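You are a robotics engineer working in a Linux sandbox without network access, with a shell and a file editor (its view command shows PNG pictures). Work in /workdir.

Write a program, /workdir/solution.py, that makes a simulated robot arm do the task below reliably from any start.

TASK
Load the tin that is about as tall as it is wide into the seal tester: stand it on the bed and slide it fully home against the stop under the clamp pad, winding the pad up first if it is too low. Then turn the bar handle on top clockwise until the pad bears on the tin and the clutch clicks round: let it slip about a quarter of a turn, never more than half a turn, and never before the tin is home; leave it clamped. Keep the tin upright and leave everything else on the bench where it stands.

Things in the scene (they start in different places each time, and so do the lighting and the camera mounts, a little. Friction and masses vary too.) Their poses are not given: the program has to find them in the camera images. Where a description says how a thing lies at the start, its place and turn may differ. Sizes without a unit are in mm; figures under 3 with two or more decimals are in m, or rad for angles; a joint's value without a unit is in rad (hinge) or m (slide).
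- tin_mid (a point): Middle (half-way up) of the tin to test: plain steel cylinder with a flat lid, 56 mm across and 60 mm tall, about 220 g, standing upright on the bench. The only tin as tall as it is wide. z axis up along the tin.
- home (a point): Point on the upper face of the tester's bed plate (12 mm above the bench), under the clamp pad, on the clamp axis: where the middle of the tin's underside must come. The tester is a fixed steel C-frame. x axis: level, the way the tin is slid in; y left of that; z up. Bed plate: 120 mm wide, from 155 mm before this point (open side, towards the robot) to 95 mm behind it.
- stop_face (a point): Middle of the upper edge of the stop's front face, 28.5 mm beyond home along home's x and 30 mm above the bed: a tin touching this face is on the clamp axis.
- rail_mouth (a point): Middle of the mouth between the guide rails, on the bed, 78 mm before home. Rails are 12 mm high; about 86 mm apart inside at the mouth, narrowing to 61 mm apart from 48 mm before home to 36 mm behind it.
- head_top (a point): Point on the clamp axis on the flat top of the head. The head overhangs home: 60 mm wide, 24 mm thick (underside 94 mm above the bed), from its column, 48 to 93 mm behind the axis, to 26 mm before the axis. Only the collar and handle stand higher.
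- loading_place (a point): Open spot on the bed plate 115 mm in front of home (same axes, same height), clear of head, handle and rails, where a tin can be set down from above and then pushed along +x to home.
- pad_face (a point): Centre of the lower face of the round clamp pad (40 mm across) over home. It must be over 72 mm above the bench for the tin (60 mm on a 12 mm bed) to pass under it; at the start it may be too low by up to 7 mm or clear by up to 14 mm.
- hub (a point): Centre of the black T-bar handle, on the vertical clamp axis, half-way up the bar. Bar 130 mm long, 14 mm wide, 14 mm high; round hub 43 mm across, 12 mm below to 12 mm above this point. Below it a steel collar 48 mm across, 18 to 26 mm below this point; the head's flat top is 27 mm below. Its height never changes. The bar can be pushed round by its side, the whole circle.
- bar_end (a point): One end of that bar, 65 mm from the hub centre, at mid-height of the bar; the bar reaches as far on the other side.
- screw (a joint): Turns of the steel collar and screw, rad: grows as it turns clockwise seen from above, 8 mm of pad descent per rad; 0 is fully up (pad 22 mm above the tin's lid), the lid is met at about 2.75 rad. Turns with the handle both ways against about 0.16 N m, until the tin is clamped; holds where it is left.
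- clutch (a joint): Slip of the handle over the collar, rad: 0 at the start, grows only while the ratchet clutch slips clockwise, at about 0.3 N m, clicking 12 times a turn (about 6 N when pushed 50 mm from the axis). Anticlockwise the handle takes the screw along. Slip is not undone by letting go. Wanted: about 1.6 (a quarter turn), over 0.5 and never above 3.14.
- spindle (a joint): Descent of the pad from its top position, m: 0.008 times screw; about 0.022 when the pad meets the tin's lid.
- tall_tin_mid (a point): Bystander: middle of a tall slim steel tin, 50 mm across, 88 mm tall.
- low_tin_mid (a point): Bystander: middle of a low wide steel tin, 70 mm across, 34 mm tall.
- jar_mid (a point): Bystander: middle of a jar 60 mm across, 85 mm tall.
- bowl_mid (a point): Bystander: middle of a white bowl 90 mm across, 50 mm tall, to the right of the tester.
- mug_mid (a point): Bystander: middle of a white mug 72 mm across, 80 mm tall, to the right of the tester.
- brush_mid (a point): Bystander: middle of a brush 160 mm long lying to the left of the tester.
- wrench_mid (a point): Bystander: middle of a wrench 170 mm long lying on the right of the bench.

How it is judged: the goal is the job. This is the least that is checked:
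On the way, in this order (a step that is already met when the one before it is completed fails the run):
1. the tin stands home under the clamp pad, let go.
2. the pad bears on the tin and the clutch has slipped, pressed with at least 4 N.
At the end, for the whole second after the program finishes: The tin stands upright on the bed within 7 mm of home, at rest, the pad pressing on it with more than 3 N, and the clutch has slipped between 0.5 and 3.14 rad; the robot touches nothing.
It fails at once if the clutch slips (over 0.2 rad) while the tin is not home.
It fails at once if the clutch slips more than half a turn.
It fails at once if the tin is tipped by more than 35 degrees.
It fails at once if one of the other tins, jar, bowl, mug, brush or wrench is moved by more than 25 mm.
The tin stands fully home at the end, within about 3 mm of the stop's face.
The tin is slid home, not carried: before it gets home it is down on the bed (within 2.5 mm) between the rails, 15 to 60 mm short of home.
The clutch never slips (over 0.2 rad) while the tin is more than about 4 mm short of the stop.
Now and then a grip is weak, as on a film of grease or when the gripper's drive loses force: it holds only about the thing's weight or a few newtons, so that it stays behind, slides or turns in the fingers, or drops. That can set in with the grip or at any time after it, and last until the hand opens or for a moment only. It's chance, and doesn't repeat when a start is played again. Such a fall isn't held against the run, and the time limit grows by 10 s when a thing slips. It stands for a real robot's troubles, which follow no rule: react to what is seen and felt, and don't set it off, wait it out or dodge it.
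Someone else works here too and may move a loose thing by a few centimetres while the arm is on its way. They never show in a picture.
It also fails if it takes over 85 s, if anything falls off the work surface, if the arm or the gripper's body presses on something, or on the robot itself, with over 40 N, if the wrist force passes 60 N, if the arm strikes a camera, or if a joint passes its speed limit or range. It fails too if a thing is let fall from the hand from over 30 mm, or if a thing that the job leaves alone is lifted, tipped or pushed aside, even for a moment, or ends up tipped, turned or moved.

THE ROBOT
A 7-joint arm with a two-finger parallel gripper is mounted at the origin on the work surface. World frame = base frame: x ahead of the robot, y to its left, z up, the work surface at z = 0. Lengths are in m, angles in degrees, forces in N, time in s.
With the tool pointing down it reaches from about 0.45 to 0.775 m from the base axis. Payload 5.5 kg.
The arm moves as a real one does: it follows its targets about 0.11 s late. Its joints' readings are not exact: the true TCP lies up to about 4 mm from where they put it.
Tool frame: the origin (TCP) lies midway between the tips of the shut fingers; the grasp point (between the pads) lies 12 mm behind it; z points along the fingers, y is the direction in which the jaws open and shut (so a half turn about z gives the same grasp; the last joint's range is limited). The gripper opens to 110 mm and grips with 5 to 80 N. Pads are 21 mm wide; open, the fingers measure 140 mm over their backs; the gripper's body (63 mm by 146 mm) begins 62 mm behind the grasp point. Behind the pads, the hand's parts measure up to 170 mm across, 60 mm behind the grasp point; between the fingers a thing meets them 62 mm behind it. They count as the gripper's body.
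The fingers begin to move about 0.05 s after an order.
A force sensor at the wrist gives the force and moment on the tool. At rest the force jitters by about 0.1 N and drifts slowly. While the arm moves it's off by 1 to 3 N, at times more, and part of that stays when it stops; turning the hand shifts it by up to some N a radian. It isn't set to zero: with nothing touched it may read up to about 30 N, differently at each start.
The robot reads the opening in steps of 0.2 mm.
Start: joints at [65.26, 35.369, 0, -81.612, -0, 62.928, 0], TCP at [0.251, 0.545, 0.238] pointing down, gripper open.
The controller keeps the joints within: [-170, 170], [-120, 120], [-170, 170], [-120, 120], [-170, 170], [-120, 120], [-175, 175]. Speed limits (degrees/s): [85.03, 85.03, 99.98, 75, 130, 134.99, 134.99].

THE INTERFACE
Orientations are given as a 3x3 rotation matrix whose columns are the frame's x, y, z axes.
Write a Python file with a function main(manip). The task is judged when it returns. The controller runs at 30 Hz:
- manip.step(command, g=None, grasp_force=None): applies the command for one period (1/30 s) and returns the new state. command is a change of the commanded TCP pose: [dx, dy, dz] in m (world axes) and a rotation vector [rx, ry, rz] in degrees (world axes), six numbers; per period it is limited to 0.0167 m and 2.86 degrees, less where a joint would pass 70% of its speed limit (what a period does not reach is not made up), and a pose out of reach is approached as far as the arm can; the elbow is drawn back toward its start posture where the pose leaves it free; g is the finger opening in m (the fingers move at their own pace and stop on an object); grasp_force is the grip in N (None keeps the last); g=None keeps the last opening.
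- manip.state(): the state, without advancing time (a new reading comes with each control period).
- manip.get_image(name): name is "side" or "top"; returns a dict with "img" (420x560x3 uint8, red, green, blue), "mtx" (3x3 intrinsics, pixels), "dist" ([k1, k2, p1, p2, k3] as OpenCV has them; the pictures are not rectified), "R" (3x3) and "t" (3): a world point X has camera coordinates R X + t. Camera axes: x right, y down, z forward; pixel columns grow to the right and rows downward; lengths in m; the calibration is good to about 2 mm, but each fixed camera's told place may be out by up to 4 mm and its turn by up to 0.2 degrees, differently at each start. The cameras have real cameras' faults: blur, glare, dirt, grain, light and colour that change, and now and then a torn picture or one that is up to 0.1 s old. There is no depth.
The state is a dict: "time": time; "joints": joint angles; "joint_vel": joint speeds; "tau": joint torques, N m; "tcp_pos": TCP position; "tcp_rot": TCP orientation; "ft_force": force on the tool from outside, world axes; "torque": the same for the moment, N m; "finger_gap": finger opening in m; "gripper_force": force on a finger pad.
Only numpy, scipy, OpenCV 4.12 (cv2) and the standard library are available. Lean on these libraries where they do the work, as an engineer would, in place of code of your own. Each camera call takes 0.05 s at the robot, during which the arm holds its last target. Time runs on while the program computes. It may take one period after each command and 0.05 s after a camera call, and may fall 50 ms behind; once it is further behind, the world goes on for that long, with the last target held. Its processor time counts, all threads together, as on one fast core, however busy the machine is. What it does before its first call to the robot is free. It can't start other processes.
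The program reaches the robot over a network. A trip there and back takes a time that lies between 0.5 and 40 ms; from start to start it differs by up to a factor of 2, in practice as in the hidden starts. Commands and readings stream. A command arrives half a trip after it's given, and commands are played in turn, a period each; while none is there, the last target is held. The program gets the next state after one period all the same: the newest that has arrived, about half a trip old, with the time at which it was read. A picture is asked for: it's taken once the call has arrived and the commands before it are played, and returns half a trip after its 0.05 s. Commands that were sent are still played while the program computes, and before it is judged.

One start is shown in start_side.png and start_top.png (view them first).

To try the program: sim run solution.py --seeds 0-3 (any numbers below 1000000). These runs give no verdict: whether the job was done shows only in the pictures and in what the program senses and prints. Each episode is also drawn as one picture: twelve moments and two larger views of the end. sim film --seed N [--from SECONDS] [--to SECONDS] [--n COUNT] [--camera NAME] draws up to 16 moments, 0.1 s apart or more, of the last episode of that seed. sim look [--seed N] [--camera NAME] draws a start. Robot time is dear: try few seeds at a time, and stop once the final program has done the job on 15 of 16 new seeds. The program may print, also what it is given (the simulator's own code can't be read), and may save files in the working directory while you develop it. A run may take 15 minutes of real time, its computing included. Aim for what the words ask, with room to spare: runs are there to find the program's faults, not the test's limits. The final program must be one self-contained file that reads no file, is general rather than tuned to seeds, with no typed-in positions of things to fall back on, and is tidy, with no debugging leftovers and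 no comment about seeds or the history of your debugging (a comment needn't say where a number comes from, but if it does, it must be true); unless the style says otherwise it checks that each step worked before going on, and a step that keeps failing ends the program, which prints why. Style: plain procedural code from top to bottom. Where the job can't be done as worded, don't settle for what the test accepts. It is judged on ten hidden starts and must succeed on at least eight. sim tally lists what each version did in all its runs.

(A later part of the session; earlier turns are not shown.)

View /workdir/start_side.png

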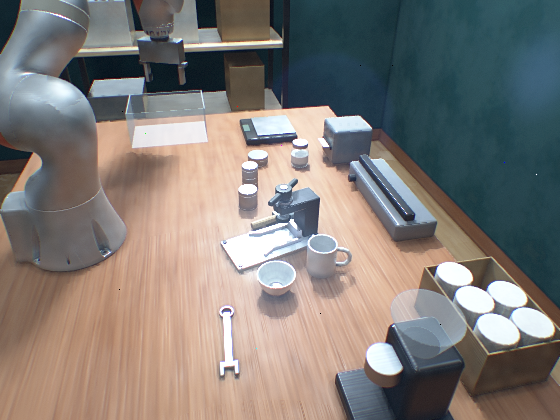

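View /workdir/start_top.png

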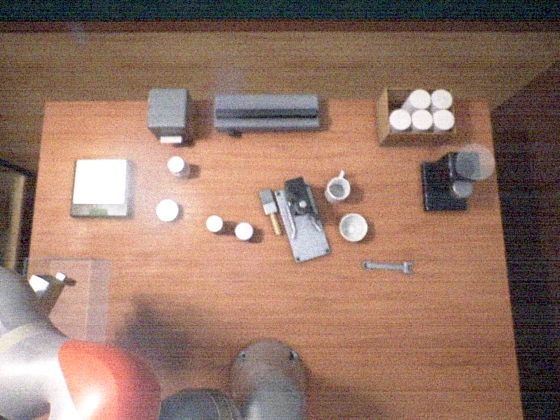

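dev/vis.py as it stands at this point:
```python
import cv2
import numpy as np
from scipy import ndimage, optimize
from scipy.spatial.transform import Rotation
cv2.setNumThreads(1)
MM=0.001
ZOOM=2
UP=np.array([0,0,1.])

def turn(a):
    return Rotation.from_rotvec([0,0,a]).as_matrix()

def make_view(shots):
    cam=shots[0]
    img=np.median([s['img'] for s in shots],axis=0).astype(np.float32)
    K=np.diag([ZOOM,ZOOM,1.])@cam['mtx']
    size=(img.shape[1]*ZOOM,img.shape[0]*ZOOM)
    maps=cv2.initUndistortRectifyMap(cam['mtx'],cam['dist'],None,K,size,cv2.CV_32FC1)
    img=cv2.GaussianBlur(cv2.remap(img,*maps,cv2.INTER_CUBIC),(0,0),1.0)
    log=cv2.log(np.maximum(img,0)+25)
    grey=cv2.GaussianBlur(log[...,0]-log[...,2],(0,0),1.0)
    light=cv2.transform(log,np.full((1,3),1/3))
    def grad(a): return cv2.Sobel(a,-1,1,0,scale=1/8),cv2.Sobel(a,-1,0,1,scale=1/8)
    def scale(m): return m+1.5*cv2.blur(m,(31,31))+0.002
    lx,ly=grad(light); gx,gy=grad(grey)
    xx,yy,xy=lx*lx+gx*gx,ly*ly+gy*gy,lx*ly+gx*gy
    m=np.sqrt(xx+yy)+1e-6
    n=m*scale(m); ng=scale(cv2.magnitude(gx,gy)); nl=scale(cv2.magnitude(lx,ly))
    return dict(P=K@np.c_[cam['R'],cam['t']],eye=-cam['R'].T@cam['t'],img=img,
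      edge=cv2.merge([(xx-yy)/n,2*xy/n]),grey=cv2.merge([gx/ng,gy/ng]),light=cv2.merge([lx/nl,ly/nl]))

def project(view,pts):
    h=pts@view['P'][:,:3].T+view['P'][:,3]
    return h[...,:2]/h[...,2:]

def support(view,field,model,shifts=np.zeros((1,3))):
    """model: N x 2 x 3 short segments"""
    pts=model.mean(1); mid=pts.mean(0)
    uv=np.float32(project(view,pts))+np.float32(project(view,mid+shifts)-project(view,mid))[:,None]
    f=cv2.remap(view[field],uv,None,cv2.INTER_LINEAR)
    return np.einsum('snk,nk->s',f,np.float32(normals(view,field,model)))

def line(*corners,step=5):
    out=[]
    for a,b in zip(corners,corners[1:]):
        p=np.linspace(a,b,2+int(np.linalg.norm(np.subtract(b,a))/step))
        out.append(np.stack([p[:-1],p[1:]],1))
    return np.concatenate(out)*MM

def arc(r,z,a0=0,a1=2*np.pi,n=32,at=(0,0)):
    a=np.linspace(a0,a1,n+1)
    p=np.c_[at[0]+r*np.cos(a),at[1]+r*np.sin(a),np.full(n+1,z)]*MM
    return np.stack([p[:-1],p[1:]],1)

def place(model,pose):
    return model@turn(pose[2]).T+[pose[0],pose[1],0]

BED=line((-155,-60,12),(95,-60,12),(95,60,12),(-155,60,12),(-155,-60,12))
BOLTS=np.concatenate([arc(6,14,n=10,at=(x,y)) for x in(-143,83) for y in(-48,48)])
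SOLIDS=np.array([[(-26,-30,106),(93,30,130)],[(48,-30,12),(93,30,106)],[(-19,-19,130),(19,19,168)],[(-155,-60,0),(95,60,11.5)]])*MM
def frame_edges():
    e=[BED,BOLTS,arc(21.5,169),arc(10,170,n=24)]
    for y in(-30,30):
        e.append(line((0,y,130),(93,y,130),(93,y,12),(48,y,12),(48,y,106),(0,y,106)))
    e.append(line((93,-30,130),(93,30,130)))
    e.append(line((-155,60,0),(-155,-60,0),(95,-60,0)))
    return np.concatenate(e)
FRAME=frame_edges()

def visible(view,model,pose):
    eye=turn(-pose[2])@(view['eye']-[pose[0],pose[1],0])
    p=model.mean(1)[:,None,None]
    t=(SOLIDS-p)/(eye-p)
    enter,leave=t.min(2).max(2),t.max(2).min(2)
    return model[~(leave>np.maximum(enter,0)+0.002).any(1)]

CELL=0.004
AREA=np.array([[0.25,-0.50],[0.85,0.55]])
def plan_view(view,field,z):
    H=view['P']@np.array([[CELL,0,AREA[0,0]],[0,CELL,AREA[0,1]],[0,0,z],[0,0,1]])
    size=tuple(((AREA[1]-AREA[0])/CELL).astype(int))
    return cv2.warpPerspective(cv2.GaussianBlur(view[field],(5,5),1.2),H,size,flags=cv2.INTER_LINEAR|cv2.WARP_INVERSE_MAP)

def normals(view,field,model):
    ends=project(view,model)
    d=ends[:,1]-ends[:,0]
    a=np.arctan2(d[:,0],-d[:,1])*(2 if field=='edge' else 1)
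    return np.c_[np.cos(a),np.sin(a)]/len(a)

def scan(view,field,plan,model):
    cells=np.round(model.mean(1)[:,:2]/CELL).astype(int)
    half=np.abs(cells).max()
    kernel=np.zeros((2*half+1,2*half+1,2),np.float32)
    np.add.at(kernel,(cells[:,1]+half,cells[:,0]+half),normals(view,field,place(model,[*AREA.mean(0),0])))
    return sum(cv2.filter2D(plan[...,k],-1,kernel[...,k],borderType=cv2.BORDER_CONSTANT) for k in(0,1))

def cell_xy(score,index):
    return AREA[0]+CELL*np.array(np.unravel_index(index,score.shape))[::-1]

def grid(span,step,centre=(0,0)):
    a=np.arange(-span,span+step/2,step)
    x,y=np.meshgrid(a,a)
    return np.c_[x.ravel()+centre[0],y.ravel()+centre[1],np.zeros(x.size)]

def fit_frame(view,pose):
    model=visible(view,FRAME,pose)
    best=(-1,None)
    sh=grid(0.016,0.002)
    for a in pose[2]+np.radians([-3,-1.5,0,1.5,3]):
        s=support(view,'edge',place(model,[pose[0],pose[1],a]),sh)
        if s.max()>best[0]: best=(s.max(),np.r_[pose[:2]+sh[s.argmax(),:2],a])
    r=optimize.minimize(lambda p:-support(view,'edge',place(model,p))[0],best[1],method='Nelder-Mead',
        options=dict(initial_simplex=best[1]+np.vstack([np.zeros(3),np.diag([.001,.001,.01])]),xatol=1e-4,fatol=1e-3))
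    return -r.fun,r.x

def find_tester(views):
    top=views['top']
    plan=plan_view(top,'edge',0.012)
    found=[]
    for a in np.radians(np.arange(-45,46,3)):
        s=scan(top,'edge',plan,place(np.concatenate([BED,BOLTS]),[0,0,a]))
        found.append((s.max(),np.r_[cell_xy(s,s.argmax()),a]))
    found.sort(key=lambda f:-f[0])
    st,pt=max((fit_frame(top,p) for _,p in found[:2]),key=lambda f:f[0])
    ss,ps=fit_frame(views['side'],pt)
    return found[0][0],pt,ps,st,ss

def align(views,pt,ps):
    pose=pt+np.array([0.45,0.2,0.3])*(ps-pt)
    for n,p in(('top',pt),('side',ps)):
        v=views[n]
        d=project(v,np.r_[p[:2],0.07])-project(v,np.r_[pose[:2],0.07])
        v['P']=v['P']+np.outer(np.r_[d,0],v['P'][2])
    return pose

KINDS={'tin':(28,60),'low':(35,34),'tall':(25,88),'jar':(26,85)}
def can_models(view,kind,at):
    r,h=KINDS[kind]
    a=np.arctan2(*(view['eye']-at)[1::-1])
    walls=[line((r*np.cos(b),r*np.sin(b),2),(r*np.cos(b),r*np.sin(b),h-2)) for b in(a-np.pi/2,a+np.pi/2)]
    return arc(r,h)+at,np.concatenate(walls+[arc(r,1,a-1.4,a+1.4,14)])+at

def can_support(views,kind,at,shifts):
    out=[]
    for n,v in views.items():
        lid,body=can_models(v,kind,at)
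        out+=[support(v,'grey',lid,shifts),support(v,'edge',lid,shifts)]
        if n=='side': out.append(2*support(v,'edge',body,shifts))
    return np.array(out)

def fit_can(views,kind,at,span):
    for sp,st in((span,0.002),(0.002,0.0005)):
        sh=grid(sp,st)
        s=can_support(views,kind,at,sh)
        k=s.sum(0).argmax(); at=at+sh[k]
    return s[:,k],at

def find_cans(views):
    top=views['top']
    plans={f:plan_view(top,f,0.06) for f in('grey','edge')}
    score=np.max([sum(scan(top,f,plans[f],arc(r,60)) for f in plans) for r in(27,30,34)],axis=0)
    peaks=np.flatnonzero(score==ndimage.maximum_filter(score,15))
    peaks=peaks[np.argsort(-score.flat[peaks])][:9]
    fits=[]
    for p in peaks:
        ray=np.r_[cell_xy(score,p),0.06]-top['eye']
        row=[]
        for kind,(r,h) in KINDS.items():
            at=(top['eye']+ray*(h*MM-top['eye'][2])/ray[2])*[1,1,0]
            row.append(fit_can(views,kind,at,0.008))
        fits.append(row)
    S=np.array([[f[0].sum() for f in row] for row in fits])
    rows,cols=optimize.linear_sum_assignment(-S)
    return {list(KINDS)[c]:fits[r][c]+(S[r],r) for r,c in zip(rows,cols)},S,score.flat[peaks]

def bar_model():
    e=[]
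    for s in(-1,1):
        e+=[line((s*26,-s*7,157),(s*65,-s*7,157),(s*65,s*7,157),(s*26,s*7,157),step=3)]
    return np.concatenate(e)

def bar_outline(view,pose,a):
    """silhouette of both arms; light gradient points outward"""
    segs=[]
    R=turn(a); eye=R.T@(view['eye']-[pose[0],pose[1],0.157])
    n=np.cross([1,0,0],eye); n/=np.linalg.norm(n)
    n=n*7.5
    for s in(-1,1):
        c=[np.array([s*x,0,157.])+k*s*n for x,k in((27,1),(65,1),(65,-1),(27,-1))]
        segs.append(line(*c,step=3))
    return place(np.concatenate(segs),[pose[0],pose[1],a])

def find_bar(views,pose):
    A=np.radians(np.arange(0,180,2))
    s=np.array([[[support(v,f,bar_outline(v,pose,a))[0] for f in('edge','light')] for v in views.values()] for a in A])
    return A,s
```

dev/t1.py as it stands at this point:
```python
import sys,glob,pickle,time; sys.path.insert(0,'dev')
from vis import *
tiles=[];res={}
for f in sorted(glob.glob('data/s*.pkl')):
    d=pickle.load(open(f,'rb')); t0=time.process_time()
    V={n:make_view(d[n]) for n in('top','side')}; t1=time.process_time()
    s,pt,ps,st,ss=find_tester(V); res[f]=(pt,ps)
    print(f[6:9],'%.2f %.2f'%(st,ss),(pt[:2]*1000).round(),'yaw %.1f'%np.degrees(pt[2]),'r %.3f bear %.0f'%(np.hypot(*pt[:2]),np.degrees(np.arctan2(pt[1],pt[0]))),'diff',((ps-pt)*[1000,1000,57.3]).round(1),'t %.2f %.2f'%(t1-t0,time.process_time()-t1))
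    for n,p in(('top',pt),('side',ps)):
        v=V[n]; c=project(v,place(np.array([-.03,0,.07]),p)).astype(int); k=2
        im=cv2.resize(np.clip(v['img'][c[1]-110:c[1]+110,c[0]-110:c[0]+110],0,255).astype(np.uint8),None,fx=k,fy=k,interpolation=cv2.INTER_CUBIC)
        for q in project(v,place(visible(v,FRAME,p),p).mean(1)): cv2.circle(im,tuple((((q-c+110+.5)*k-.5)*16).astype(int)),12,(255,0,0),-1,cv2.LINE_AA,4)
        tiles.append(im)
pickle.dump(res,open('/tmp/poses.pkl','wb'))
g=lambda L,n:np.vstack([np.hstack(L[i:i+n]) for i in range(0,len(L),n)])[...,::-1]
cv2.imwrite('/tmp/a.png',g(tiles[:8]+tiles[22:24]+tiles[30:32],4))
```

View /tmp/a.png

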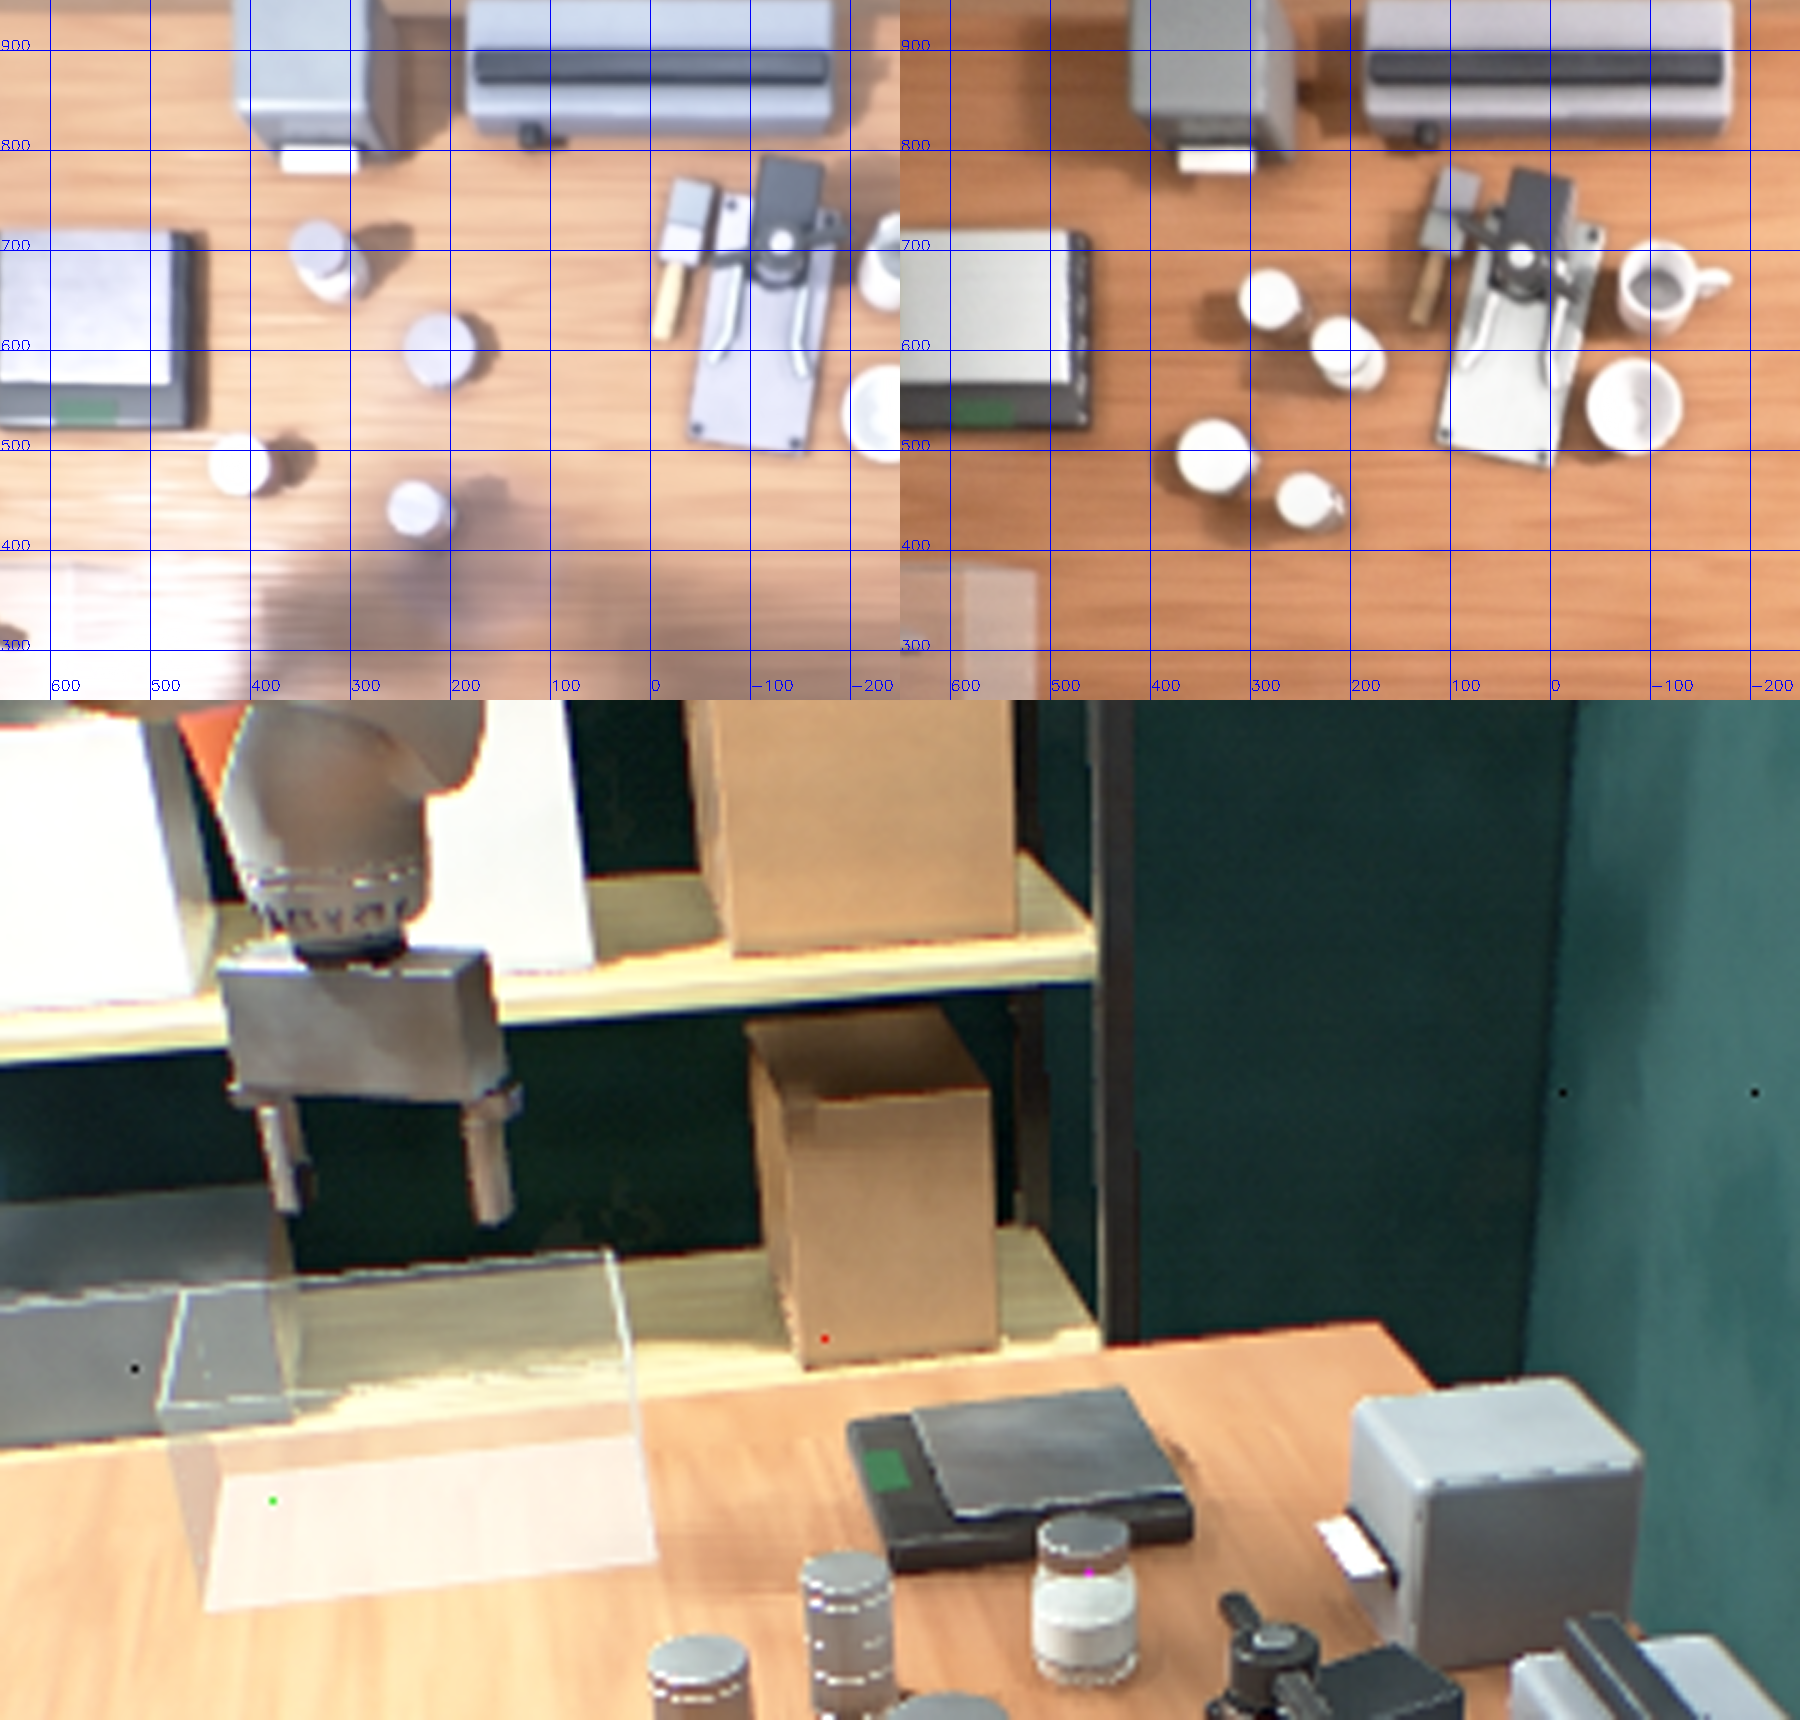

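```bash
cd /workdir; cat > solution.py <<'E'
"""Load the tin into the seal tester and clamp it.

Things are found by fitting their outlines to the edges in both cameras. The tin is carried low,
stood on the bed and pushed home with the shut fingers. The handle is turned with the open
fingers as a spanner, so that the wrist sensor reads its torque.

Lengths are in m and angles in rad, except that outlines are drawn in mm. A tool pose is
(x, y, z, heading, pitch, lean): at zero pitch and lean the tool points down and the jaws open
across the heading; pitch lays the wrist back from the heading, lean lays it to the left.
A tester pose is (x, y, heading) of home.
"""
import itertools

import cv2
import numpy as np
from scipy import ndimage, optimize
from scipy.spatial.transform import Rotation

cv2.setNumThreads(1)

MM = 0.001
DEG = np.pi / 180
RATE = 30
UP = np.array([0.0, 0.0, 1.0])

# The tester and the cans (radius and height in mm).
BED_Z = 0.012
LID_Z = 0.072
PAD_TOP_Z = 0.094
PAD_PER_RAD = 0.008
TIN_RADIUS = 0.028
CANS = {"tin": (28, 60), "low tin": (35, 34), "tall tin": (25, 88), "jar": (26, 85)}

# The arm: its elbow limit keeps the wrist this far from the shoulder.
SHOULDER = np.array([0.0, 0.0, 0.36])
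TOOL_LENGTH = 0.2835
MIN_WRIST_REACH = 0.417
MAX_TWIST = 165 * DEG
FINGER_HALF_WIDTH = 0.0105

# How the job is done.
TRAVEL_Z = 0.205
GRIP_Z = 0.028
GRIP_GAP = 0.088
CARRY_LIFT = 0.028
SET_DOWN_X = -0.095
PUSH_Z = 0.032
PUSH_PITCH = 21 * DEG
SPANNER_Z = 0.147
SPANNER_GAP = 0.078
SPANNER_PLAY = 25 * DEG
WANTED_SLIP = np.pi / 2

# Pictures are enlarged by ZOOM; the bench in reach is searched on a grid of CELL.
ZOOM = 2
CELL = 0.004
BENCH = np.array([[0.25, -0.50], [0.80, 0.55]])


def require(condition, why):
    if not condition:
        raise RuntimeError(why)


# ---------------------------------------------------------------- geometry

def wrap(angle, period=2 * np.pi):
    return (angle + period / 2) % period - period / 2


def bearing(point):
    return np.arctan2(point[1], point[0])


def place(points, pose):
    """Points given in the level frame (x, y, heading), in world coordinates."""
    return np.asarray(points) @ Rotation.from_rotvec(pose[2] * UP).as_matrix().T + [*pose[:2], 0]


def local(points, pose):
    return place(np.asarray(points) - [*pose[:2], 0], (0, 0, -pose[2]))


def grid(span, step):
    a = np.arange(-span, span + step / 2, step)
    return np.stack(np.meshgrid(a, a, [0.0]), axis=-1).reshape(-1, 3)


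def segments(points):
    return np.stack([points[:-1], points[1:]], axis=1) * MM


def line(*corners, step=5):
    """An outline through the corners. Outlines run anticlockwise round a thing as it is seen."""
    return np.concatenate([segments(np.linspace(a, b, 2 + int(np.linalg.norm(np.subtract(b, a)) / step)))
                           for a, b in zip(corners, corners[1:])])


def arc(radius, z, middle=0.0, half=np.pi, count=32, centre=(0, 0)):
    a = np.linspace(middle - half, middle + half, count + 1)
    return segments(np.c_[centre[0] + radius * np.cos(a), centre[1] + radius * np.sin(a), np.full(count + 1, z)])


BED_OUTLINE = np.concatenate(
    [line((-155, -60, 12), (95, -60, 12), (95, 60, 12), (-155, 60, 12), (-155, -60, 12))]
    + [arc(6, 14, count=10, centre=bolt) for bolt in itertools.product((-143, 83), (-48, 48))])
TESTER_OUTLINE = np.concatenate(
    [BED_OUTLINE, arc(21.5, 169), arc(10, 170, count=24), line((93, -30, 130), (93, 30, 130)),
     line((-155, 60, 0), (-155, -60, 0), (95, -60, 0))]
    + [line((0, y, 130), (93, y, 130), (93, y, 12), (48, y, 12), (48, y, 106), (0, y, 106)) for y in (-30, 30)])
TESTER_BOXES = MM * np.array([[(-26, -30, 106), (93, 30, 130)], [(48, -30, 12), (93, 30, 106)],
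                              [(-19, -19, 130), (19, 19, 168)], [(-155, -60, 0), (95, 60, 11.5)]])


# ---------------------------------------------------------------- seeing

def gradient(image):
    return cv2.Sobel(image, -1, 1, 0, scale=1 / 8), cv2.Sobel(image, -1, 0, 1, scale=1 / 8)


def contrast(magnitude):
    """What to divide a gradient by, so that faint and strong edges count much alike."""
    return magnitude + 1.5 * cv2.blur(magnitude, (31, 31)) + 0.002


def look(robot, name, frames=3):
    """A camera's projection and three fields of edge directions, from the median of some pictures.

    "light" points from dark to bright, "warmth" from grey to the colour of wood, and "edge"
    holds edges of either kind and sign, as doubled angles.
    """
    shots = [robot["manip"].get_image(name) for _ in range(frames)]
    cam = shots[0]
    image = np.sort([shot["img"] for shot in shots], axis=0)[frames // 2].astype(np.float32)
    mtx = np.diag([ZOOM, ZOOM, 1.0]) @ cam["mtx"]
    size = (image.shape[1] * ZOOM, image.shape[0] * ZOOM)
    maps = cv2.initUndistortRectifyMap(cam["mtx"], cam["dist"], None, mtx, size, cv2.CV_32FC1)
    image = cv2.GaussianBlur(cv2.remap(image, *maps, cv2.INTER_CUBIC), (0, 0), 1.0)
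    red, green, blue = cv2.split(cv2.log(np.maximum(image, 0) + 25))
    lx, ly = gradient((red + green + blue) / 3)
    wx, wy = gradient(cv2.GaussianBlur(red - blue, (0, 0), 1.0))
    xx, yy, xy = lx * lx + wx * wx, ly * ly + wy * wy, lx * ly + wx * wy
    both = np.sqrt(xx + yy) + 1e-6
    edge, light, warmth = both * contrast(both), contrast(cv2.magnitude(lx, ly)), contrast(cv2.magnitude(wx, wy))
    mtx[:2, 2] += robot["picture shift"][name]
    return {"P": mtx @ np.c_[cam["R"], cam["t"]], "eye": -cam["R"].T @ cam["t"],
            "edge": cv2.merge([(xx - yy) / edge, 2 * xy / edge]),
            "light": cv2.merge([lx / light, ly / light]), "warmth": cv2.merge([wx / warmth, wy / warmth])}


def project(view, points):
    points = np.asarray(points, float)
    return cv2.perspectiveTransform(points.reshape(-1, 1, 3), view["P"]).reshape(*points.shape[:-1], 2)


def normals(view, field, outline):
    """What the field holds along the outline where the outline fits, divided by its length."""
    along = np.diff(project(view, outline), axis=1)[:, 0]
    angle = np.arctan2(along[:, 0], -along[:, 1]) * (2 if field == "edge" else 1)
    return np.float32(np.c_[np.cos(angle), np.sin(angle)] / len(angle))


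def support(view, field, outline, shifts=np.zeros((1, 3))):
    """How well the outline lies on the field's edges (0: not at all), for each small shift of it."""
    points = outline.mean(axis=1)
    middle = points.mean(axis=0)
    moves = np.float32(project(view, middle + shifts) - project(view, middle))
    samples = cv2.remap(view[field], np.float32(project(view, points)) + moves[:, None], None, cv2.INTER_LINEAR)
    return np.einsum("snk,nk->s", samples, normals(view, field, outline))


def scan(view, field, outlines, z):
    """The support of each level outline at height z, for every cell of the bench."""
    to_picture = view["P"] @ [[CELL, 0, BENCH[0, 0]], [0, CELL, BENCH[0, 1]], [0, 0, z], [0, 0, 1]]
    size = tuple(((BENCH[1] - BENCH[0]) / CELL).astype(int))
    plan = cv2.warpPerspective(cv2.GaussianBlur(view[field], (5, 5), 1.2), to_picture, size,
                               flags=cv2.INTER_LINEAR | cv2.WARP_INVERSE_MAP)
    scores = []
    for outline in outlines:
        cells = np.round(outline.mean(axis=1)[:, 1::-1] / CELL).astype(int)
        half = np.abs(cells).max()
        kernel = np.zeros((2 * half + 1, 2 * half + 1, 2), np.float32)
        np.add.at(kernel, tuple(cells.T + half), normals(view, field, outline + [*BENCH.mean(axis=0), 0]))
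        scores.append(sum(cv2.filter2D(plan[..., k], -1, kernel[..., k], borderType=cv2.BORDER_CONSTANT)
                          for k in (0, 1)))
    return np.array(scores)


def peaks(score, count):
    """The places on the bench of a scan's highest peaks."""
    rows, cols = np.nonzero(score == ndimage.maximum_filter(score, 13))
    best = np.argsort(-score[rows, cols])[:count]
    return BENCH[0] + CELL * np.c_[cols[best], rows[best]]


def unhidden(view, outline, tester):
    """The part of an outline, given in the tester's frame, that the tester does not hide."""
    points = outline.mean(axis=1)[:, None, None]
    crossings = (TESTER_BOXES - points) / (local(view["eye"], tester) - points)
    enter, leave = crossings.min(axis=2).max(axis=2), crossings.max(axis=2).min(axis=2)
    return outline[~(leave > np.maximum(enter, 0) + 0.002).any(axis=1)]


def fit_tester(view, guess):
    outline = unhidden(view, TESTER_OUTLINE, guess)
    shifts, turns = grid(0.018, 0.002), np.linspace(-3, 3, 5) * DEG
    scores = np.array([support(view, "edge", place(outline, guess + turn * UP), shifts) for turn in turns])
    turn, shift = np.unravel_index(scores.argmax(), scores.shape)
    start = guess + shifts[shift] + turns[turn] * UP
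    simplex = start + np.vstack([np.zeros(3), np.diag([0.001, 0.001, 0.01])])
    fit = optimize.minimize(lambda pose: -support(view, "edge", place(outline, pose))[0], start, method="Nelder-Mead",
                            options={"initial_simplex": simplex, "xatol": 1e-4, "fatol": 1e-3})
    return -fit.fun, fit.x


def find_tester(robot, views):
    """The tester's pose. Both cameras are shifted so that they agree on it from now on."""
    headings = np.arange(-60, 61, 3) * DEG
    scores = scan(views["top"], "edge", [place(BED_OUTLINE, (0, 0, heading)) for heading in headings], BED_Z)
    best = scores.max(axis=(1, 2)).argmax()
    top_score, top = fit_tester(views["top"], np.r_[peaks(scores[best], 1)[0], headings[best]])
    side_score, side = fit_tester(views["side"], top)
    require(top_score + side_score > 0.45, "the tester is not to be seen")
    tester = top + np.array([0.45, 0.2, 0.3]) * (side - top)  # the side camera is poor at depth
    for name, seen in (("top", top), ("side", side)):
        view = views[name]
        shift = project(view, [*seen[:2], LID_Z]) - project(view, [*tester[:2], LID_Z])
        view["P"][:2] += np.outer(shift, view["P"][2])
        robot["picture shift"][name] += shift
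    return tester


def find_bar(views, tester):
    """The bar's direction in the tester's frame, between 0 and pi."""
    angles = np.arange(0, 180, 2) * DEG
    scores = np.zeros(len(angles))
    for (i, angle), view in itertools.product(enumerate(angles), views.values()):
        pose, hub = tester + angle * UP, 157 * UP
        across = np.cross(local(view["eye"], pose) - hub * MM, [1, 0, 0])
        across *= 7.5 / np.linalg.norm(across)
        arm = np.array([(x, 0, 0) + side * across for x, side in ((27, -1), (65, -1), (65, 1), (27, 1))])
        outline = place(np.concatenate([line(*hub + arm, step=3), line(*hub - arm, step=3)]), pose)
        scores[i] += support(view, "edge", outline)[0] + support(view, "light", outline)[0]
    require(scores.max() > 0.25 * len(views) / 2, "the handle is not to be seen")
    return angles[scores.argmax()]


def find_pad(side, tester, bar):
    """The height of the pad's face, from its dark lower rim.

    Until the clutch slips the bar lies along the bed at every half turn of the screw, so its
    direction tells the rim from other edges near it.
    """
    home = np.array([*tester[:2], 0])
    heights = np.arange(0.060, PAD_TOP_Z, 0.0005)
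    rim = arc(20, 2.5, bearing(side["eye"] - home), 1.5, 20) + home
    seen = support(side, "light", rim, np.outer(heights, UP))
    misfit = wrap((PAD_TOP_Z - heights) / PAD_PER_RAD + bar, np.pi) * PAD_PER_RAD
    return heights[np.argmax(seen + 0.4 * np.exp(-(misfit / 0.003) ** 2))]


def can_support(views, kind, base, shifts):
    """Support for a can standing on the point base: its grey lid, and its wall from the side."""
    radius, height = CANS[kind]
    lid = arc(radius, height) + base
    score = sum(support(view, field, lid, shifts) for view in views.values() for field in ("warmth", "edge"))
    facing = bearing(views["side"]["eye"] - base)
    flanks = [line(*[(radius * np.cos(a), radius * np.sin(a), z) for z in (2, height - 2)])
              for a in (facing - np.pi / 2, facing + np.pi / 2)]
    wall = np.concatenate(flanks + [arc(radius, 1, facing, 1.4, 14)]) + base
    return score + 2 * support(views["side"], "edge", wall, shifts)


def fit_can(views, kind, base, span):
    for shifts in (grid(span, 0.002), grid(0.002, 0.0005)):
        scores = can_support(views, kind, base, shifts)
        base = base + shifts[scores.argmax()]
    return scores.max(), base


def ground(xy, tester):
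    """The point at xy on the bench, or on the bed where that lies over it."""
    x, y, _ = local([*xy, 0], tester)
    return np.array([*xy, BED_Z if -0.155 < x < 0.095 and abs(y) < 0.06 else 0.0])


def find_cans(views, tester):
    """Where the tins and the jar stand: the best fits that leave each a place of its own."""
    options = []
    for kind, (radius, height) in CANS.items():
        bases = []
        for floor in (0.0, BED_Z) if kind == "tin" else (0.0,):
            score = sum(scan(view, field, [arc(radius, height)], floor + height * MM)[0]
                        for view in views.values() for field in ("warmth", "edge"))
            bases += [ground(xy, tester) for xy in peaks(score, 5) if ground(xy, tester)[2] == floor]
        options.append([fit_can(views, kind, base, 0.008) for base in bases])

    def merit(fits):
        clashes = sum(np.linalg.norm(a[1] - b[1]) < 0.045 for a, b in itertools.combinations(fits, 2))
        return sum(score for score, _ in fits) - 10 * clashes

    fits = dict(zip(CANS, max(itertools.product(*options), key=merit)))
    print("cans", {k: (round(float(s), 2), np.round(b * 1000)) for k, (s, b) in fits.items()})
    require(fits["tin"][0] > 1.5, "the tin is not to be seen standing upright")
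    return {kind: base for kind, (_, base) in fits.items()}


# ---------------------------------------------------------------- moving

def attitude(pose):
    return Rotation.from_euler("ZXY", np.asarray(pose)[..., [3, 5, 4]] * [1, -1, -1] + [0, 0, np.pi])


def wrist_reach(pose):
    return np.linalg.norm(pose[..., :3] - TOOL_LENGTH * attitude(pose).apply(UP) - SHOULDER, axis=-1)


def measured_pose(state):
    rotation = Rotation.from_matrix(state["tcp_rot"]) * Rotation.from_euler("Y", np.pi)
    heading, lean, pitch = rotation.as_euler("ZXY") * [1, -1, -1]
    expected = (state["joints"][0] - state["joints"][6]) * DEG
    return np.r_[state["tcp_pos"], expected + wrap(heading - expected), pitch, lean]


def at_tester(tester, x, z, pitch=0.0, lean=0.0):
    return np.r_[place([x, 0, z], tester), tester[2], pitch, lean]


def step_to(robot, pose):
    turn = (attitude(pose) * attitude(robot["pose"]).inv()).as_rotvec(degrees=True)
    command = np.r_[pose[:3] - robot["pose"][:3], turn]
    robot["pose"] = np.array(pose)
    return robot["manip"].step(command)


def hold(robot, seconds):
    """Stand still; returns the mean force on the tool over the last few periods."""
    forces = [step_to(robot, robot["pose"])["ft_force"] for _ in range(round(seconds * RATE))]
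    return np.mean(forces[-4:], axis=0)


def set_fingers(robot, gap, force=40):
    """Move the fingers until they stand still; returns the gap reached."""
    gaps = [robot["manip"].step(np.zeros(6), gap, force)["finger_gap"]]
    while len(gaps) < 2 * RATE and (len(gaps) < 8 or np.ptp(gaps[-4:]) > 0.0003):
        gaps.append(step_to(robot, robot["pose"])["finger_gap"])
    return gaps[-1]


def timed_path(poses, speed, turn_rate, ramp=0.3):
    """One pose per period along straight lines through the poses, with speed changes smoothed."""
    poses = np.array(poses)
    legs = np.diff(poses, axis=0)
    durations = np.maximum(np.linalg.norm(legs[:, :3], axis=1) / speed, np.linalg.norm(legs[:, 3:], axis=1) / turn_rate)
    times = np.r_[0, np.cumsum(durations + 1e-6)]
    ticks = np.arange(-ramp / 2, times[-1] + ramp / 2 + 2 / RATE, 1 / RATE)
    path = np.stack([np.interp(ticks, times, column) for column in poses.T], axis=1)
    return ndimage.uniform_filter1d(path, round(ramp * RATE) | 1, axis=0, mode="nearest")


def move(robot, *poses, speed=0.2, turn_rate=50 * DEG, limit=15.0, stop=None):
    """Follow the poses. Returns False if stopped early, by a force over limit or by stop(state)."""
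    rest = robot["manip"].state()["ft_force"]
    path = timed_path([robot["pose"], *poses], speed, turn_rate)
    for pose in [*path, *[path[-1]] * 5]:
        state = step_to(robot, pose)
        if np.linalg.norm(state["ft_force"] - rest) > limit or (stop and stop(state)):
            here = measured_pose(state)
            for back in timed_path([pose, here], 0.15, 50 * DEG, ramp=1 / RATE):
                step_to(robot, back)
            hold(robot, 0.25)
            return False
    return True


def go(robot, *poses, **options):
    require(move(robot, *poses, **options), "the hand met something on its way")


def travel(robot, goal):
    """Rise, swing round the base above everything on the bench, and come down to the goal."""
    start = robot["pose"]
    poses = np.linspace(start, goal, 12)
    angles = np.linspace(bearing(start), bearing(goal), 12)
    radii = np.maximum(np.linspace(np.hypot(*start[:2]), np.hypot(*goal[:2]), 12), MIN_WRIST_REACH)
    poses[:, :3] = np.c_[radii * np.cos(angles), radii * np.sin(angles), np.maximum(poses[:, 2], TRAVEL_Z)]
    go(robot, *poses, goal, speed=0.3, turn_rate=60 * DEG)


# ---------------------------------------------------------------- the handle

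def spanner(tester, jaws, z):
    """The pose over the hub with the jaws opening in the given direction of the tester's frame."""
    return np.r_[tester[:2], z, tester[2] + jaws - np.pi / 2, 0, 0]


def turn_handle(robot, tester, bar, turn):
    sense = np.sign(turn)
    start = bar + sense * (SPANNER_PLAY + 25 * DEG)
    end = bar - turn + sense * SPANNER_PLAY
    twist = bearing(tester) - spanner(tester, (start + end) / 2, 0)[3]
    off = twist - wrap(twist, np.pi)
    start, end = start + off, end + off
    print("twist", (bearing(tester) - spanner(tester, start, 0)[3]) / DEG, (bearing(tester) - spanner(tester, end, 0)[3]) / DEG)
    robot["manip"].step(np.zeros(6), SPANNER_GAP)
    travel(robot, spanner(tester, start, TRAVEL_Z))
    go(robot, spanner(tester, start, SPANNER_Z), speed=0.06, limit=8)
    hold(robot, 0.3)
    print("turn", robot["manip"].state()["time"])
    go(robot, spanner(tester, end, SPANNER_Z), turn_rate=40 * DEG, limit=20)
    print("turned", robot["manip"].state()["time"])
    go(robot, spanner(tester, end + sense * 15 * DEG, SPANNER_Z))
    go(robot, spanner(tester, end + sense * 15 * DEG, TRAVEL_Z))


def main(manip):
    robot = {"manip": manip, "pose": measured_pose(manip.state()), "picture shift": {"top": np.zeros(2), "side": np.zeros(2)}}
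    views = {name: look(robot, name, 5) for name in ("top", "side")}
    tester = find_tester(robot, views)
    bar = find_bar(views, tester)
    pad = find_pad(views["side"], tester, bar)
    cans = find_cans(views, tester)
    T = lambda s: print(s, manip.state()["time"], np.round((measured_pose(manip.state()) - robot["pose"]) * 1000, 1))
    print(tester, bar / DEG, pad); T("seen")
    if pad < LID_Z + 0.005:
        turn = -(bar + np.pi / 2) % np.pi
        turn_handle(robot, tester, bar, -turn)
        side = look(robot, "side")
        bar = find_bar({"side": side}, tester); pad = find_pad(side, tester, bar)
        print(bar / DEG, pad); T("wound")
    tin = cans["tin"]
    h = -0.3
    manip.step(np.zeros(6), GRIP_GAP)
    travel(robot, np.r_[tin[:2], 0.115, h, 0, 0]); T("hover")
    print(fit_can({"side": look(robot, "side")}, "tin", tin, 0.04))
    go(robot, np.r_[tin[:2], GRIP_Z, h, 0, 0], speed=0.08, limit=8); T("down")
    print(set_fingers(robot, 0.03)); T("grip")
    go(robot, np.r_[tin[:2], GRIP_Z + CARRY_LIFT, h, 0, 0]); T("lifted")
    look(robot, "side")
    over = at_tester(tester, SET_DOWN_X, GRIP_Z + CARRY_LIFT)
    go(robot, np.r_[place([-0.125, 0.12, over[2]], tester), over[3:]], speed=0.15); T("staged")
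    look(robot, "side")
    go(robot, at_tester(tester, -0.125, over[2]), over, speed=0.15); T("over")
    hold(robot, 0.2)
    print(move(robot, at_tester(tester, SET_DOWN_X, GRIP_Z), speed=0.015, limit=5)); T("set")
    print(robot["pose"])
    set_fingers(robot, GRIP_GAP); T("open")
    go(robot, at_tester(tester, SET_DOWN_X - 0.052, 0.04), speed=0.08)
    set_fingers(robot, 0.0); T("behind")
    look(robot, "side")
    go(robot, at_tester(tester, SET_DOWN_X - 0.052, PUSH_Z), at_tester(tester, -0.052, PUSH_Z, PUSH_PITCH), speed=0.05, limit=8); T("near")
    print(move(robot, at_tester(tester, -0.022, PUSH_Z, PUSH_PITCH), speed=0.012, limit=6)); T("pushed")
    print(local(robot["pose"][:3], tester))
    go(robot, at_tester(tester, -0.065, PUSH_Z, PUSH_PITCH), at_tester(tester, -0.11, TRAVEL_Z), limit=30); T("back")
    look(robot, "side")
    turn_handle(robot, tester, bar, (pad - LID_Z) / PAD_PER_RAD + WANTED_SLIP); T("done")
    look(robot, "side")
E
cat > dev/run.py <<'E'
import sys,pickle,numpy as np,types,traceback
sys.path.insert(0,'/workdir')
import solution
def main(manip):
    log={'steps':[],'imgs':[]}
    def step(c,g=None,f=None):
        s=manip.step(c,g,f); log['steps'].append((np.array(c),g,s)); return s
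    def gi(n):
        d=manip.get_image(n); log['imgs'].append((n,manip.state(),d)); return d
    try: solution.main(types.SimpleNamespace(step=step,get_image=gi,state=manip.state))
    except Exception: print(traceback.format_exc())
    f='data/log_%d.pkl'%int(abs(log['imgs'][0][2]['t'][0])*1e7)
    pickle.dump(log,open(f,'wb')); print(f)
E
cat > dev/go.sh <<'E'
#!/bin/bash
cd /workdir; sim run ${2:-dev/run.py} --seeds $1 > /tmp/o.txt; cat /tmp/o.txt
python3 - <<'P'
import re,os
t=open('/tmp/o.txt').read()
for b in t.split('\nseed ') :
    m=re.search(r'(\d+):.*?(data/log_\d+.pkl)',b,re.S)
    if m: os.rename(m[2],'data/L%s.pkl'%m[1])
P
E
chmod +x dev/go.sh
cat > dev/off.py <<'E'
import sys,glob,pickle,time,itertools,types; sys.path.insert(0,'.')
from solution import *
np.set_printoptions(precision=1,suppress=True,linewidth=200)
for f in sorted(glob.glob('data/s*.pkl')):
    d=pickle.load(open(f,'rb')); it={n:itertools.cycle(d[n]) for n in('top','side')}
    robot={'manip':types.SimpleNamespace(get_image=lambda n:next(it[n])),"picture shift": {"top": np.zeros(2), "side": np.zeros(2)}}
    t0=time.process_time()
    V={n:look(robot,n) for n in('top','side')}
    te=find_tester(robot,V); bar=find_bar(V,te); pad=find_pad(V['side'],te,bar); b2=find_bar({'side':V['side']},te)
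    print(f[6:9],'bar %.0f %.0f pad %.1f vs %.1f'%(bar/DEG,b2/DEG,pad*1000,94-8*np.radians((180-bar/DEG-50)%180+50)),end=' ')
    c=find_cans(V,te)
print(time.process_time()-t0)
E
python3 dev/off.py
```

```text
000 bar 4 4 pad 68.5 vs 69.4 cans {'tin': (3.14, array([428., 169.,   0.])), 'low tin': (2.84, array([466., 285.,   0.])), 'tall tin': (2.96, array([605., 224.,   0.])), 'jar': (2.5, array([688., 272.,   0.]))}
001 bar 76 76 pad 79.5 vs 79.5 cans {'tin': (3.49, array([386., 287.,   0.])), 'low tin': (3.51, array([512., 227.,   0.])), 'tall tin': (3.12, array([472., 316.,   0.])), 'jar': (2.51, array([612., 332.,   0.]))}
002 bar 34 34 pad 74.0 vs 73.6 cans {'tin': (3.14, array([616., 152.,   0.])), 'low tin': (2.63, array([480., 292.,   0.])), 'tall tin': (2.44, array([480., 171.,   0.])), 'jar': (2.1, array([685., 263.,   0.]))}
003 bar 106 106 pad 83.5 vs 83.7 cans {'tin': (3.28, array([622., 164.,   0.])), 'low tin': (3.43, array([458., 160.,   0.])), 'tall tin': (1.68, array([683., 306.,   0.])), 'jar': (3.22, array([492., 321.,   0.]))}
004 bar 32 34 pad 73.5 vs 73.3 cans {'tin': (2.66, array([480., 253.,   0.])), 'low tin': (2.69, array([558., 195.,   0.])), 'tall tin': (2.67, array([393., 222.,   0.])), 'jar': (2.15, array([678., 307.,   0.]))}
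005 bar 112 110 pad 84.5 vs 84.5 cans {'tin': (2.4, array([479., 397.,   0.])), 'low tin': (2.91, array([598., 209.,   0.])), 'tall tin': (2.79, array([434., 222.,   0.])), 'jar': (2.29, array([678., 315.,   0.]))}
006 bar 158 158 pad 66.0 vs 65.8 cans {'tin': (2.94, array([461., 386.,   0.])), 'low tin': (3.49, array([552., 150.,   0.])), 'tall tin': (3.21, array([486., 206.,   0.])), 'jar': (2.35, array([674., 336.,   0.]))}
007 bar 76 62 pad 79.5 vs 79.5 cans {'tin': (3.41, array([617.,  82.,   0.])), 'low tin': (2.46, array([476., 303.,   0.])), 'tall tin': (2.84, array([474., 180.,   0.])), 'jar': (2.55, array([637., 270.,   0.]))}
008 bar 176 176 pad 68.5 vs 68.3 cans {'tin': (3.32, array([461., 317.,   0.])), 'low tin': (3.6, array([460., 162.,   0.])), 'tall tin': (3.08, array([557., 175.,   0.])), 'jar': (2.41, array([658., 317.,   0.]))}
009 bar 18 18 pad 71.0 vs 71.4 cans {'tin': (2.99, array([366., 310.,   0.])), 'low tin': (3.12, array([526., 312.,   0.])), 'tall tin': (3.04, array([579., 204.,   0.])), 'jar': (2.16, array([658., 327.,   0.]))}
010 bar 46 46 pad 75.5 vs 75.3 cans {'tin': (3.62, array([492., 195.,   0.])), 'low tin': (3.6, array([396., 180.,   0.])), 'tall tin': (2.69, array([514., 321.,   0.])), 'jar': (2.14, array([643., 337.,   0.]))}
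011 bar 98 98 pad 82.5 vs 82.6 cans {'tin': (3.39, array([560., 219.,   0.])), 'low tin': (3.44, array([488., 310.,   0.])), 'tall tin': (3.25, array([608., 128.,   0.])), 'jar': (2.03, array([649., 330.,   0.]))}
012 bar 70 70 pad 78.5 vs 78.6 cans {'tin': (2.49, array([638., 271.,   0.])), 'low tin': (2.4, array([491., 332.,   0.])), 'tall tin': (2.97, array([440., 231.,   0.])), 'jar': (2.39, array([588., 198.,   0.]))}
013 bar 108 108 pad 84.0 vs 83.9 cans {'tin': (3.52, array([381., 223.,   0.])), 'low tin': (2.58, array([538., 336.,   0.])), 'tall tin': (2.51, array([378., 176.,   0.])), 'jar': (3.02, array([556., 192.,   0.]))}
014 bar 28 28 pad 73.0 vs 72.8 cans {'tin': (3.03, array([636., 242.,   0.])), 'low tin': (3.08, array([534., 332.,   0.])), 'tall tin': (3.37, array([455., 242.,   0.])), 'jar': (1.89, array([643., 337.,   0.]))}
015 bar 38 38 pad 74.0 vs 74.2 cans {'tin': (2.82, array([480., 231.,   0.])), 'low tin': (2.6, array([560., 314.,   0.])), 'tall tin': (3.16, array([424., 171.,   0.])), 'jar': (2.0, array([658., 335.,   0.]))}
016 bar 32 32 pad 73.5 vs 73.3 cans {'tin': (2.63, array([540., 358.,   0.])), 'low tin': (3.55, array([400., 177.,   0.])), 'tall tin': (3.24, array([565., 183.,   0.])), 'jar': (1.62, array([626., 317.,   0.]))}
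017 bar 90 88 pad 81.0 vs 81.4 cans {'tin': (2.99, array([420., 138.,   0.])), 'low tin': (2.6, array([410., 239.,   0.])), 'tall tin': (3.08, array([482., 305.,   0.])), 'jar': (2.26, array([656., 303.,   0.]))}
018 bar 160 160 pad 66.0 vs 66.1 cans {'tin': (2.81, array([493., 378.,   0.])), 'low tin': (3.41, array([522., 220.,   0.])), 'tall tin': (3.27, array([413., 170.,   0.])), 'jar': (2.57, array([698., 334.,   0.]))}
019 bar 76 76 pad 79.5 vs 79.5 cans {'tin': (3.77, array([514., 209.,   0.])), 'low tin': (3.47, array([614., 212.,   0.])), 'tall tin': (3.44, array([432., 220.,   0.])), 'jar': (2.6, array([681., 296.,   0.]))}
020 bar 62 60 pad 77.5 vs 77.5 cans {'tin': (3.27, array([462., 173.,   0.])), 'low tin': (3.51, array([381., 110.,   0.])), 'tall tin': (2.7, array([478., 326.,   0.])), 'jar': (2.41, array([636., 286.,   0.]))}
021 bar 30 30 pad 73.0 vs 73.1 cans {'tin': (3.05, array([546., 347.,   0.])), 'low tin': (3.39, array([431., 158.,   0.])), 'tall tin': (2.63, array([599., 186.,   0.])), 'jar': (2.46, array([692., 274.,   0.]))}
022 bar 54 54 pad 76.5 vs 76.4 cans {'tin': (3.03, array([613., 246.,   0.])), 'low tin': (2.85, array([506., 295.,   0.])), 'tall tin': (3.15, array([446., 177.,   0.])), 'jar': (1.86, array([689., 316.,   0.]))}
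023 bar 26 26 pad 73.0 vs 72.5 cans {'tin': (3.3, array([455., 254.,   0.])), 'low tin': (3.51, array([529., 192.,   0.])), 'tall tin': (2.69, array([540., 284.,   0.])), 'jar': (2.5, array([640., 306.,   0.]))}
1.0697335410000015
```

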